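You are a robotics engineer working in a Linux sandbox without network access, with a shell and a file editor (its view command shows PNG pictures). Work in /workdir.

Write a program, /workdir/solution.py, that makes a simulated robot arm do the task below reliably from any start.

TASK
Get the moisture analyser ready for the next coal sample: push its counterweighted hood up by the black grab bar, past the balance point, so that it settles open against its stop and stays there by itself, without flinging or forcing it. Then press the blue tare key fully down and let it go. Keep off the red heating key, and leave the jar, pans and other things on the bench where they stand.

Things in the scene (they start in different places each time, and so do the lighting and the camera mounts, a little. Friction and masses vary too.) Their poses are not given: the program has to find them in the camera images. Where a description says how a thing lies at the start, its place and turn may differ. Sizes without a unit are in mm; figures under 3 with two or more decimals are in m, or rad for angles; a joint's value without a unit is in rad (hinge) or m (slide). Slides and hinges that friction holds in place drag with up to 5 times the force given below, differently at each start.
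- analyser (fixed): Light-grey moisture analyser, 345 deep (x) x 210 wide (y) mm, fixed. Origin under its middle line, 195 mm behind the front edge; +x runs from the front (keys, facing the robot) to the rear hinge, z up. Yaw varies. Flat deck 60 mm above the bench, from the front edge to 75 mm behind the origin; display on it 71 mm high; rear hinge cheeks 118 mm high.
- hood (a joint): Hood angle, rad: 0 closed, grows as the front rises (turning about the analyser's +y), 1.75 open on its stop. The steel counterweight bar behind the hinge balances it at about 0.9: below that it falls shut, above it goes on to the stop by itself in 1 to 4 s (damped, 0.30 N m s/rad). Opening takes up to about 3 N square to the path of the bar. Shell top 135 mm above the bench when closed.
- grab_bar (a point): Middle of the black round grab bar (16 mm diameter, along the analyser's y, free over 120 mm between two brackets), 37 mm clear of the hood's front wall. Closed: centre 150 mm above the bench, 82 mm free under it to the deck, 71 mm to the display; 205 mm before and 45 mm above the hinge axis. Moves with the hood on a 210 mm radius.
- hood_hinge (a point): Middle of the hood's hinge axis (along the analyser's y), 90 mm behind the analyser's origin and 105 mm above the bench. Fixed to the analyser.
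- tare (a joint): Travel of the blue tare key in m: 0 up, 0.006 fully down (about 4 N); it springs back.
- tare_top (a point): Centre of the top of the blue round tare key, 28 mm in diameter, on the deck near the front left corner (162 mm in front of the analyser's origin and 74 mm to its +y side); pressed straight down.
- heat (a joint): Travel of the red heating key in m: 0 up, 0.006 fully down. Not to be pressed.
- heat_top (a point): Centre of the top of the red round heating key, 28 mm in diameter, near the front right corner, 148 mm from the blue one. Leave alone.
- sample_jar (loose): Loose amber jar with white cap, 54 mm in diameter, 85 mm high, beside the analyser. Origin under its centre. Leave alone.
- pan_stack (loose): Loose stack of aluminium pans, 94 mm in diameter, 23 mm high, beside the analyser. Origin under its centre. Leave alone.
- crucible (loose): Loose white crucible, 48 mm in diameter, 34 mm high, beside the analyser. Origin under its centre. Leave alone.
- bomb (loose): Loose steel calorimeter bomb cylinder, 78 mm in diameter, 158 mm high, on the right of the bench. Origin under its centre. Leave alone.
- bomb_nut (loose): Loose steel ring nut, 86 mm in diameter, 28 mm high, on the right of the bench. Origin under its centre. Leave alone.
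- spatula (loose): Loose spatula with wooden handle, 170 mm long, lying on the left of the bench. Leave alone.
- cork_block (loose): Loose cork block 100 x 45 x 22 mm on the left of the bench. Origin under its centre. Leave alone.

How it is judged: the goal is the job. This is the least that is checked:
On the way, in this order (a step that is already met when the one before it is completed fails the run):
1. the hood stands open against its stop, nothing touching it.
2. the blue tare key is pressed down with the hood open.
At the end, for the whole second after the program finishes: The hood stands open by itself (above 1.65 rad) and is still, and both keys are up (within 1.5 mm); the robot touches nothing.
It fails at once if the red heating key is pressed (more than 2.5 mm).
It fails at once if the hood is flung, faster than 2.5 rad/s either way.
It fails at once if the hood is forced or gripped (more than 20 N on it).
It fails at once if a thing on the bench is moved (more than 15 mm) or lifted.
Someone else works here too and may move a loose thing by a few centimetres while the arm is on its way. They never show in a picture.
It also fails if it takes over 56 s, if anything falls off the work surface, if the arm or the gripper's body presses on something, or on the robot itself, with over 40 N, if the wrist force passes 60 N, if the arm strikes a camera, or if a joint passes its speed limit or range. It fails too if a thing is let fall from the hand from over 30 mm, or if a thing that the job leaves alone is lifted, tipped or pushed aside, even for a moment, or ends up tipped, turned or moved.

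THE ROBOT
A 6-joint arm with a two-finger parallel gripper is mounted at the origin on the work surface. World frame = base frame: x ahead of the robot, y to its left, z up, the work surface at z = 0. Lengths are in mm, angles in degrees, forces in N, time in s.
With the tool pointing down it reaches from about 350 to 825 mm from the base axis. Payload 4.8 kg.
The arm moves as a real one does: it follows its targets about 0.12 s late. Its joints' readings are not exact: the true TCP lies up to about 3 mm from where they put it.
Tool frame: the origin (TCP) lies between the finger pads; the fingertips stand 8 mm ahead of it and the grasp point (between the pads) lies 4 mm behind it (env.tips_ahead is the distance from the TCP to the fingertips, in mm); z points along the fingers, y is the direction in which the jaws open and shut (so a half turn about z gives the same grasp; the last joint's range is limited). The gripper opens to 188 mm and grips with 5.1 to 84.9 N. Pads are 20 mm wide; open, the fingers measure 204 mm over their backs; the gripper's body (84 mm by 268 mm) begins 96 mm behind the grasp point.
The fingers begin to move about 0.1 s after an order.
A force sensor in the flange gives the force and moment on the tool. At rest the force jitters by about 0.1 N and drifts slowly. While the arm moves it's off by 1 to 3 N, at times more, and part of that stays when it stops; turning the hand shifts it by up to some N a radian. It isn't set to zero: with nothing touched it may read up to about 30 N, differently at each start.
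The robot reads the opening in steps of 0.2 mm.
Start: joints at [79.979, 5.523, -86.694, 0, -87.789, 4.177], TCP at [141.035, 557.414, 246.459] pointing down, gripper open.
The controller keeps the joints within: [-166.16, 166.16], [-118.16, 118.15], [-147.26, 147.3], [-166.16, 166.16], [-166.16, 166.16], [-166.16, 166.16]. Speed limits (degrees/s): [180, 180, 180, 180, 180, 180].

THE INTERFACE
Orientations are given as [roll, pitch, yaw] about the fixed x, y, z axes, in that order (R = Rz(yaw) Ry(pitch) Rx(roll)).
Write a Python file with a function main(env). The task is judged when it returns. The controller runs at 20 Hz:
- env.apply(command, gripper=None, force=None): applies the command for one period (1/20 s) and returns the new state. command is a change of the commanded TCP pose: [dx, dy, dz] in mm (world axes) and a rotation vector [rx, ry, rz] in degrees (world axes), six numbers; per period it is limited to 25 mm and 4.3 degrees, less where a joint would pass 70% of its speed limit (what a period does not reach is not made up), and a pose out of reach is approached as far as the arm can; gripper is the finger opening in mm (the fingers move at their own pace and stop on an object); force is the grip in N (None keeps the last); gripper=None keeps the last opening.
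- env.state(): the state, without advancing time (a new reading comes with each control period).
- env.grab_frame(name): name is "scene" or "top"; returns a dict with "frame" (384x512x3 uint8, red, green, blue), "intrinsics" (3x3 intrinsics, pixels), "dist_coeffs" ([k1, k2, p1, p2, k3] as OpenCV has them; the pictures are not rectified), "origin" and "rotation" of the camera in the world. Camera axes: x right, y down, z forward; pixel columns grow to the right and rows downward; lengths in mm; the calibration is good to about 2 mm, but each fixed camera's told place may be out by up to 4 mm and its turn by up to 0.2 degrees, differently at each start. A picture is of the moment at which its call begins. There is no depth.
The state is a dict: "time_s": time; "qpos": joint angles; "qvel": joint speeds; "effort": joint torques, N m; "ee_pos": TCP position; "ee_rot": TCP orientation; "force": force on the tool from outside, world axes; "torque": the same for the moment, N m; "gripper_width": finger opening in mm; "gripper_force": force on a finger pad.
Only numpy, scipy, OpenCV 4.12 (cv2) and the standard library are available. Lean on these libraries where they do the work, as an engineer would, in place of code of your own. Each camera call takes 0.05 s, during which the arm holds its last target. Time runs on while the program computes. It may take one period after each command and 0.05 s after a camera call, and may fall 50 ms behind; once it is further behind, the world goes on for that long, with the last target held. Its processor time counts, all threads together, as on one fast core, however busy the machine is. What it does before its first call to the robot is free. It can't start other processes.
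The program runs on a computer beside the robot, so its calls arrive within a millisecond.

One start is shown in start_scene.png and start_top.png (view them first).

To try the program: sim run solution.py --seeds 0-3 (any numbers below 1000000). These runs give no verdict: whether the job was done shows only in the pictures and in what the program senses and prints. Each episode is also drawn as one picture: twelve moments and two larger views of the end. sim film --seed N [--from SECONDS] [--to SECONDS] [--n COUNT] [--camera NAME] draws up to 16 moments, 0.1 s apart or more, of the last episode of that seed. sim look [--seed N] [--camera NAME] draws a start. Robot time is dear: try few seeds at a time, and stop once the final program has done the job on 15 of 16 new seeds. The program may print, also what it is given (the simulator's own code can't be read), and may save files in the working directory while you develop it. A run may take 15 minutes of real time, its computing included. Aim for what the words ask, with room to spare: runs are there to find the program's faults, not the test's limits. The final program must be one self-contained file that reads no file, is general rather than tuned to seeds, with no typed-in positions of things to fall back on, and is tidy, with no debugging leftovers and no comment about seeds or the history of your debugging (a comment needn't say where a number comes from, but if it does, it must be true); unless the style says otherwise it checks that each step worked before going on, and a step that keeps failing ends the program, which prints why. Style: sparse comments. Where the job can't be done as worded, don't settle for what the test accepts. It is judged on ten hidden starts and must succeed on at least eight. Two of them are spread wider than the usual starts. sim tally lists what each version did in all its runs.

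View /workdir/start_scene.png

View /workdir/start_top.png

```bash
cd /workdir; ls -la; sim --help; sim run --help; sim look --help; sim film --help; nproc; python3 -c "import cv2,scipy,numpy;print(cv2.__version__)"
```

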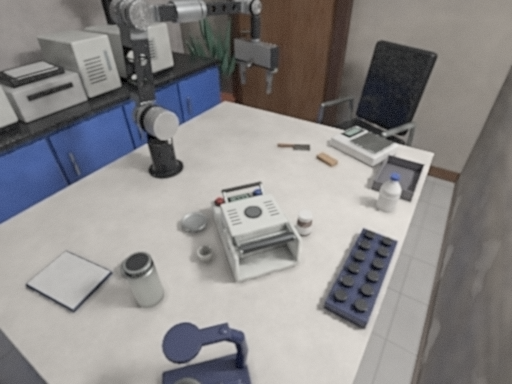

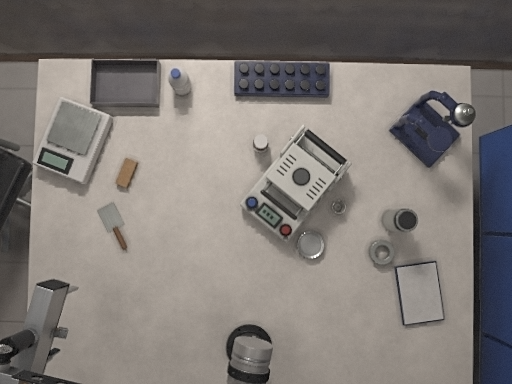

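```text
total 524
drwxr-xr-x  3 agent agent   4096 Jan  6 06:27 .
drwxr-xr-x 23 root  root    4096 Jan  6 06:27 ..
drwxr-xr-x  2 agent agent   4096 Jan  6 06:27 pics
-rw-r--r--  1 agent agent 263721 Jan  1  1970 start_scene.png
-rw-r--r--  1 agent agent 254203 Jan  1  1970 start_top.png
usage: sim [-h] {run,look,film,tally} ...

positional arguments:
  {run,look,film,tally}

options:
  -h, --help            show this help message and exit
usage: sim run [-h] [--seeds SEEDS] [--film] program

positional arguments:
  program

options:
  -h, --help     show this help message and exit
  --seeds SEEDS
  --film
usage: sim look [-h] [--seed SEED] [--camera CAMERA]

options:
  -h, --help       show this help message and exit
  --seed SEED
  --camera CAMERA
usage: sim film [-h] [--seed SEED] [--from START] [--to STOP] [--n N]
                [--camera CAMERA]

options:
  -h, --help       show this help message and exit
  --seed SEED
  --from START
  --to STOP
  --n N
  --camera CAMERA
4
4.12.0
```

```bash
cd /workdir; mkdir -p data; cat > probe.py <<'E'
import numpy as np, pickle, os, glob
def main(env):
    d={n:[env.grab_frame(n) for _ in range(3)] for n in("top","scene")}
    d['state']=env.state()
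    k=len(glob.glob('data/p*.pkl'))
    import time
    pickle.dump(d,open('data/p%d.pkl'%(int(d['top'][0]['frame'].sum())%100000),'wb'))
    print(int(d['top'][0]['frame'].sum())%100000)
    for n in("top","scene"):
        print({k:np.round(v,4).tolist() for k,v in d[n][0].items() if k!='frame'})
    print(d['state'], env.tips_ahead, [a for a in dir(env) if a[0]!='_'])
E
sim run probe.py --seeds 0-7; ls data pics
```

```text
seed 0: ran (1.6 s)
  peaks (forces smoothed over 0.04 s; joint_speed as a share of its limit): {'wrist_N': 0.06, 'joint_speed': 0.0}
  printed:
    89479
    {'intrinsics': [[449.0516, 0.0, 250.6859], [0.0, 449.0516, 193.1622], [0.0, 0.0, 1.0]], 'dist_coeffs': [-0.0532, 0.0, 0.0, 0.0, 0.0], 'origin': [440.6176, -19.1333, 1602.4526], 'rotation': [-176.3082, -0.0803, -90.34]}
    {'intrinsics': [[303.821, 0.0, 255.911], [0.0, 303.821, 189.328], [0.0, 0.0, 1.0]], 'dist_coeffs': [-0.0261, 0.0, 0.0, 0.0, 0.0], 'origin': [976.5139, -745.4627, 791.4517], 'rotation': [-128.5223, -0.0593, 31.4609]}
    {'time_s': 0.3, 'qpos': array([ 79.95372357,   5.80261192, -86.69595113,   0.26872583,
           -87.58227398,   4.20409498]), 'qvel': array([ 0.02329937,  0.05565161, -0.00240762,  0.06171768,  0.01081987,
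           -0.02321653]), 'effort': array([-6.46116420e-04, -2.26371488e+01,  2.57534095e+01, -1.24617164e+00,
           -2.64564940e-01, -3.04271747e-03]), 'ee_pos': array([139.83948987, 558.91075293, 243.40074781]), 'ee_rot': array([-1.79738180e+02,  1.00327382e-01,  7.57383323e+01]), 'force': array([  3.13169383,   5.9852895 , -10.26299836]), 'torque': array([ 0.15110955, -0.19793904, -0.06079798]), 'gripper_force': 0.0, 'gripper_width': 188.24400000000003} 8.0 ['Unreachable', 'apply', 'grab_frame', 'state', 'tips_ahead']
seed 1: ran (1.6 s)
  peaks (forces smoothed over 0.04 s; joint_speed as a share of its limit): {'wrist_N': 0.06, 'joint_speed': 0.0}
  printed:
    6925
    {'intrinsics': [[449.0516, 0.0, 250.6859], [0.0, 449.0516, 193.1622], [0.0, 0.0, 1.0]], 'dist_coeffs': [-0.0532, 0.0, 0.0, 0.0, 0.0], 'origin': [424.6962, -9.6344, 1625.7524], 'rotation': [-175.9512, 0.0422, -91.1784]}
    {'intrinsics': [[303.821, 0.0, 255.911], [0.0, 303.821, 189.328], [0.0, 0.0, 1.0]], 'dist_coeffs': [-0.0261, 0.0, 0.0, 0.0, 0.0], 'origin': [978.8506, -769.7172, 756.5511], 'rotation': [-126.2805, -0.3174, 30.8761]}
    {'time_s': 0.3, 'qpos': array([ 79.95260362,   5.80155597, -86.69447952,   0.27128318,
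           -87.58135009,   4.2046122 ]), 'qvel': array([ 0.03304315,  0.00219182, -0.00230592,  0.01618589,  0.00121684,
           -0.00637172]), 'effort': array([ 3.68414644e-04, -2.26331542e+01,  2.57505134e+01, -1.23985757e+00,
           -2.61966018e-01, -3.48787560e-03]), 'ee_pos': array([139.8372706 , 558.92620845, 243.42281926]), 'ee_rot': array([-1.79735379e+02,  9.70754501e-02,  7.57365841e+01]), 'force': array([ 0.69677229, -6.01256454, -2.66631296]), 'torque': array([-0.07249767,  0.01075324, -0.07205523]), 'gripper_force': 0.0, 'gripper_width': 188.24400000000003} 8.0 ['Unreachable', 'apply', 'grab_frame', 'state', 'tips_ahead']
seed 2: ran (1.6 s)
  peaks (forces smoothed over 0.04 s; joint_speed as a share of its limit): {'wrist_N': 0.06, 'joint_speed': 0.0}
  printed:
    6671
    {'intrinsics': [[449.0516, 0.0, 250.6859], [0.0, 449.0516, 193.1622], [0.0, 0.0, 1.0]], 'dist_coeffs': [-0.0532, 0.0, 0.0, 0.0, 0.0], 'origin': [434.2097, 7.7966, 1630.3969], 'rotation': [-176.1376, -1.1653, -89.2831]}
    {'intrinsics': [[303.821, 0.0, 255.911], [0.0, 303.821, 189.328], [0.0, 0.0, 1.0]], 'dist_coeffs': [-0.0261, 0.0, 0.0, 0.0, 0.0], 'origin': [995.8645, -739.5302, 778.2827], 'rotation': [-128.5513, 1.2805, 31.5263]}
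    {'time_s': 0.3, 'qpos': array([ 79.95275647,   5.8033803 , -86.69618065,   0.26875699,
           -87.58285978,   4.20460322]), 'qvel': array([ 0.00745852,  0.00597934, -0.02946324,  0.00262409,  0.03438922,
           -0.04375952]), 'effort': array([ 9.89170966e-04, -2.26384345e+01,  2.57537521e+01, -1.24055517e+00,
           -2.64327977e-01, -5.19269795e-03]), 'ee_pos': array([139.84781511, 558.90326533, 243.390872  ]), 'ee_rot': array([-1.79738266e+02,  1.01911398e-01,  7.57368582e+01]), 'force': array([-0.14897344, -2.39098143, -8.88352492]), 'torque': array([ 0.05833477,  0.13098394, -0.03453456]), 'gripper_force': 0.0, 'gripper_width': 188.24400000000003} 8.0 ['Unreachable', 'apply', 'grab_frame', 'state', 'tips_ahead']
seed 3: ran (1.6 s)
  peaks (forces smoothed over 0.04 s; joint_speed as a share of its limit): {'wrist_N': 0.06, 'joint_speed': 0.0}
  printed:
    2322
    {'intrinsics': [[449.0516, 0.0, 250.6859], [0.0, 449.0516, 193.1622], [0.0, 0.0, 1.0]], 'dist_coeffs': [-0.0532, 0.0, 0.0, 0.0, 0.0], 'origin': [448.5236, -8.3267, 1629.5072], 'rotation': [-177.3941, 0.4028, -88.6625]}
    {'intrinsics': [[303.821, 0.0, 255.911], [0.0, 303.821, 189.328], [0.0, 0.0, 1.0]], 'dist_coeffs': [-0.0261, 0.0, 0.0, 0.0, 0.0], 'origin': [995.0362, -756.8097, 780.3339], 'rotation': [-128.2709, 0.2449, 31.7717]}
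    {'time_s': 0.3, 'qpos': array([ 79.95357061,   5.80175438, -86.69591841,   0.26979091,
           -87.58258307,   4.20541088]), 'qvel': array([-0.01613886, -0.00145102,  0.01896697,  0.00089562,  0.02426548,
           -0.01356363]), 'effort': array([ 6.94371036e-03, -2.26359537e+01,  2.57547598e+01, -1.23830522e+00,
           -2.61824952e-01, -5.98126940e-03]), 'ee_pos': array([139.83406459, 558.909815  , 243.40871213]), 'ee_rot': array([-1.79737078e+02,  9.98320410e-02,  7.57368204e+01]), 'force': array([2.76410546, 0.15123149, 0.37824398]), 'torque': array([ 0.00685978, -0.02898298, -0.02249076]), 'gripper_force': 0.0, 'gripper_width': 188.24400000000003} 8.0 ['Unreachable', 'apply', 'grab_frame', 'state', 'tips_ahead']
seed 4: ran (1.6 s)
  peaks (forces smoothed over 0.04 s; joint_speed as a share of its limit): {'wrist_N': 0.06, 'joint_speed': 0.0}
  printed:
    58559
    {'intrinsics': [[449.0516, 0.0, 250.6859], [0.0, 449.0516, 193.1622], [0.0, 0.0, 1.0]], 'dist_coeffs': [-0.0532, 0.0, 0.0, 0.0, 0.0], 'origin': [426.8342, -21.6714, 1627.6966], 'rotation': [-175.6435, 0.7571, -89.1601]}
    {'intrinsics': [[303.821, 0.0, 255.911], [0.0, 303.821, 189.328], [0.0, 0.0, 1.0]], 'dist_coeffs': [-0.0261, 0.0, 0.0, 0.0, 0.0], 'origin': [991.9187, -731.2123, 778.6995], 'rotation': [-127.148, 0.6814, 32.4856]}
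    {'time_s': 0.3, 'qpos': array([ 79.9530149 ,   5.80238672, -86.69546827,   0.26980019,
           -87.58229174,   4.20284648]), 'qvel': array([ 0.02008448,  0.01998789,  0.01435588, -0.00071901,  0.00665516,
           -0.01712536]), 'effort': array([ 1.62556680e-03, -2.26385766e+01,  2.57485254e+01, -1.24702866e+00,
           -2.59654491e-01, -1.45465672e-03]), 'ee_pos': array([139.84027503, 558.91324837, 243.40656686]), 'ee_rot': array([-1.79737056e+02,  9.97121156e-02,  7.57388273e+01]), 'force': array([-7.13816478, -0.96338761, -2.12513028]), 'torque': array([-0.00942229,  0.23075118, -0.08663093]), 'gripper_force': 0.0, 'gripper_width': 188.24400000000003} 8.0 ['Unreachable', 'apply', 'grab_frame', 'state', 'tips_ahead']
seed 5: ran (1.6 s)
  peaks (forces smoothed over 0.04 s; joint_speed as a share of its limit): {'wrist_N': 0.06, 'joint_speed': 0.0}
  printed:
    10907
    {'intrinsics': [[449.0516, 0.0, 250.6859], [0.0, 449.0516, 193.1622], [0.0, 0.0, 1.0]], 'dist_coeffs': [-0.0532, 0.0, 0.0, 0.0, 0.0], 'origin': [435.4274, 2.2628, 1615.7958], 'rotation': [-176.5841, -0.7406, -90.8483]}
    {'intrinsics': [[303.821, 0.0, 255.911], [0.0, 303.821, 189.328], [0.0, 0.0, 1.0]], 'dist_coeffs': [-0.0261, 0.0, 0.0, 0.0, 0.0], 'origin': [981.9995, -759.6502, 779.6657], 'rotation': [-127.551, -0.9202, 31.1853]}
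    {'time_s': 0.3, 'qpos': array([ 79.95364291,   5.80165621, -86.69609187,   0.26987526,
           -87.58245275,   4.20410099]), 'qvel': array([-0.00993296, -0.01166838,  0.05566868, -0.00077671,  0.00367457,
            0.03184097]), 'effort': array([ 3.81209201e-03, -2.26416728e+01,  2.57480644e+01, -1.23710884e+00,
           -2.60387684e-01, -8.53215403e-04]), 'ee_pos': array([139.83277572, 558.90974357, 243.40799913]), 'ee_rot': array([-1.79736988e+02,  9.97773354e-02,  7.57381984e+01]), 'force': array([ 1.35794055, -7.2893715 , -1.46731661]), 'torque': array([-0.43019779, -0.14198341,  0.2968052 ]), 'gripper_force': 0.0, 'gripper_width': 188.24400000000003} 8.0 ['Unreachable', 'apply', 'grab_frame', 'state', 'tips_ahead']
seed 6: ran (1.6 s)
  peaks (forces smoothed over 0.04 s; joint_speed as a share of its limit): {'wrist_N': 0.06, 'joint_speed': 0.0}
  printed:
    11523
    {'intrinsics': [[449.0516, 0.0, 250.6859], [0.0, 449.0516, 193.1622], [0.0, 0.0, 1.0]], 'dist_coeffs': [-0.0532, 0.0, 0.0, 0.0, 0.0], 'origin': [463.186, -24.1879, 1616.7043], 'rotation': [-177.063, 0.0119, -89.4432]}
    {'intrinsics': [[303.821, 0.0, 255.911], [0.0, 303.821, 189.328], [0.0, 0.0, 1.0]], 'dist_coeffs': [-0.0261, 0.0, 0.0, 0.0, 0.0], 'origin': [977.9862, -754.6758, 784.746], 'rotation': [-127.5456, -0.2476, 31.0322]}
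    {'time_s': 0.3, 'qpos': array([ 79.95273718,   5.80249138, -86.69568667,   0.26889363,
           -87.58288722,   4.20394515]), 'qvel': array([ 0.05238266,  0.00703611,  0.03719809,  0.0277616 ,  0.0286702 ,
           -0.00464112]), 'effort': array([ 2.98635306e-04, -2.26409719e+01,  2.57517592e+01, -1.24564134e+00,
           -2.63506714e-01, -9.31726594e-03]), 'ee_pos': array([139.84770436, 558.90646729, 243.40428588]), 'ee_rot': array([-1.79738029e+02,  1.00566637e-01,  7.57374915e+01]), 'force': array([-3.34453868,  7.75883031,  0.90814799]), 'torque': array([0.21774183, 0.0691438 , 0.08034842]), 'gripper_force': 0.0, 'gripper_width': 188.24400000000003} 8.0 ['Unreachable', 'apply', 'grab_frame', 'state', 'tips_ahead']
seed 7: ran (1.6 s)
  peaks (forces smoothed over 0.04 s; joint_speed as a share of its limit): {'wrist_N': 0.06, 'joint_speed': 0.0}
  printed:
    36270
    {'intrinsics': [[449.0516, 0.0, 250.6859], [0.0, 449.0516, 193.1622], [0.0, 0.0, 1.0]], 'dist_coeffs': [-0.0532, 0.0, 0.0, 0.0, 0.0], 'origin': [424.2943, -17.4326, 1607.9937], 'rotation': [-175.7565, 0.6233, -88.395]}
    {'intrinsics': [[303.821, 0.0, 255.911], [0.0, 303.821, 189.328], [0.0, 0.0, 1.0]], 'dist_coeffs': [-0.0261, 0.0, 0.0, 0.0, 0.0], 'origin': [969.3759, -762.5653, 754.8295], 'rotation': [-127.189, 1.3727, 29.3368]}
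    {'time_s': 0.3, 'qpos': array([ 79.95333061,   5.80161939, -86.6963076 ,   0.27024576,
           -87.58195748,   4.20274768]), 'qvel': array([ 0.02957219,  0.01354005,  0.01461874,  0.02432067, -0.00898988,
            0.04672346]), 'effort': array([-5.94322997e-03, -2.26405032e+01,  2.57547896e+01, -1.24288320e+00,
           -2.63140779e-01,  1.64345580e-03]), 'ee_pos': array([139.83381302, 558.91102225, 243.40601797]), 'ee_rot': array([-1.79736593e+02,  9.94828159e-02,  7.57392216e+01]), 'force': array([ 1.64625115, -5.80602849,  0.7024509 ]), 'torque': array([-0.11259275, -0.03098927,  0.0179705 ]), 'gripper_force': 0.0, 'gripper_width': 188.24400000000003} 8.0 ['Unreachable', 'apply', 'grab_frame', 'state', 'tips_ahead']
8 run
data:
p10907.pkl
p11523.pkl
p2322.pkl
p36270.pkl
p58559.pkl
p6671.pkl
p6925.pkl
p89479.pkl

pics:
```

```bash
cd /workdir; i=0; for n in 89479 6925 6671 2322 58559 10907 11523 36270; do mv data/p$n.pkl data/s$i.pkl; i=$((i+1)); done
cat > v.py <<'E'
import pickle,cv2,numpy as np
D=[pickle.load(open(f'data/s{i}.pkl','rb')) for i in range(8)]
for n in('top','scene'):
    im=[d[n][0]['frame'][...,::-1] for d in D]
    cv2.imwrite(f'pics/all_{n}.png',np.vstack([np.hstack(im[:3]),np.hstack(im[3:6]),np.hstack(im[6:]+[im[0]*0])]))
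print(np.std(D[0]['top'][0]['frame'].astype(float)-D[0]['top'][1]['frame']))
E
python3 v.py
```

View /workdir/pics/all_top.png

View /workdir/pics/all_scene.png

```text
2.081183112456962
```

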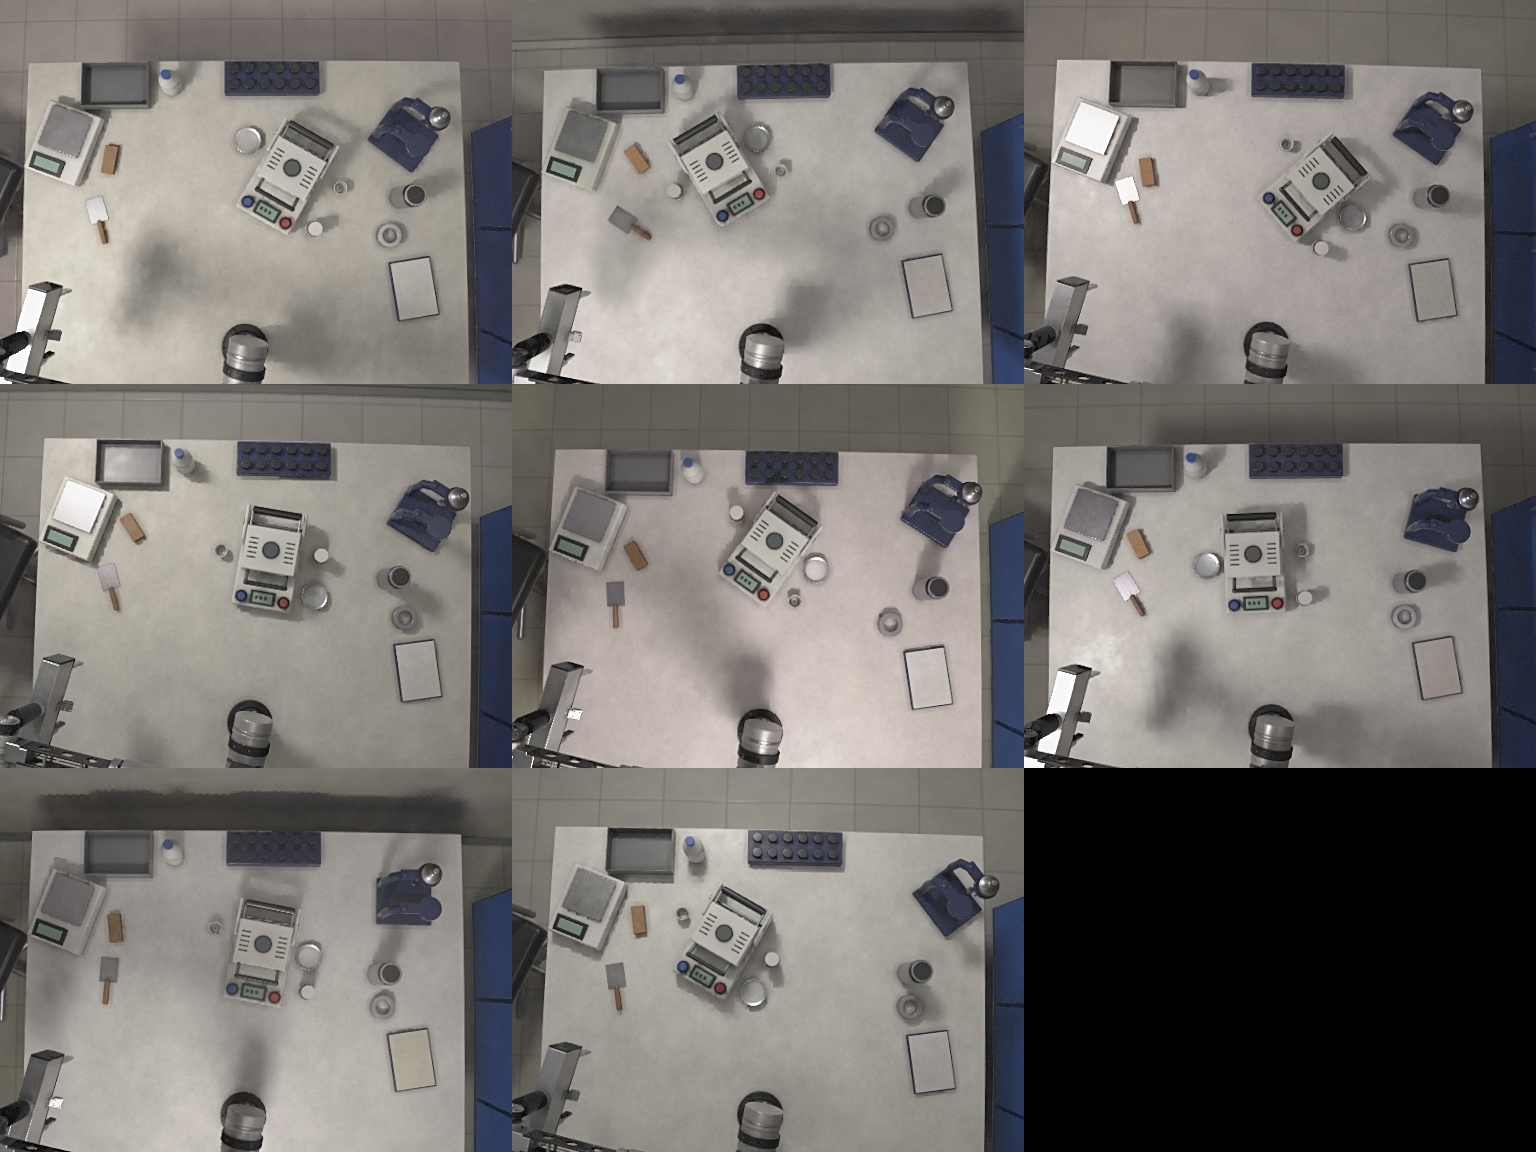

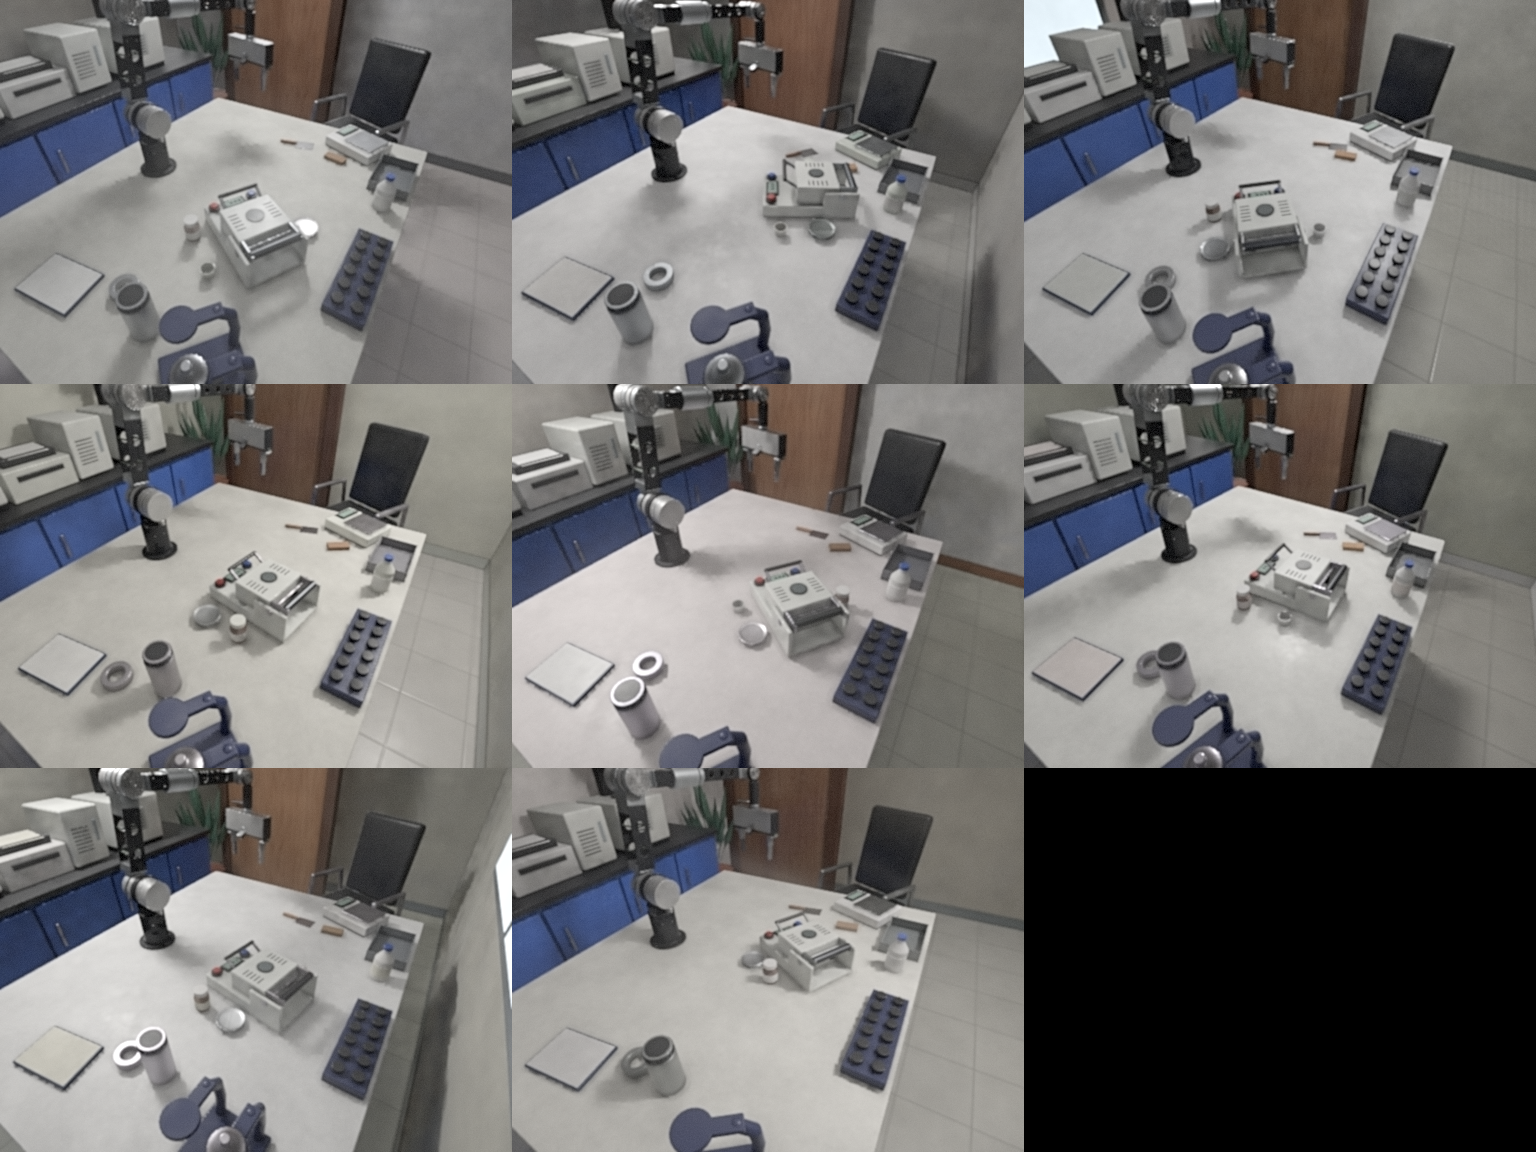

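```bash
cd /workdir; cat > v.py <<'E'
import pickle,cv2,numpy as np
D=[pickle.load(open(f'data/s{i}.pkl','rb')) for i in range(8)]
def c(i,n,x,y,w=64):
    f=np.mean([a['frame'] for a in D[i][n]],0).astype(np.uint8)[...,::-1]
    y=max(y,w)
    return cv2.resize(f[y-w:y+w,x-w:x+w],(640,640),interpolation=cv2.INTER_CUBIC)
cv2.imwrite('pics/z.png',np.vstack([np.hstack([c(5,'top',230,178),c(1,'scene',300,190)]),np.hstack([c(3,'scene',265,210),c(1,'scene',245,50,50)])]))
E
python3 v.py; sim look --seed 1 --camera x
```

View /workdir/pics/z.png

```text
refused: cameras: scene, top
```

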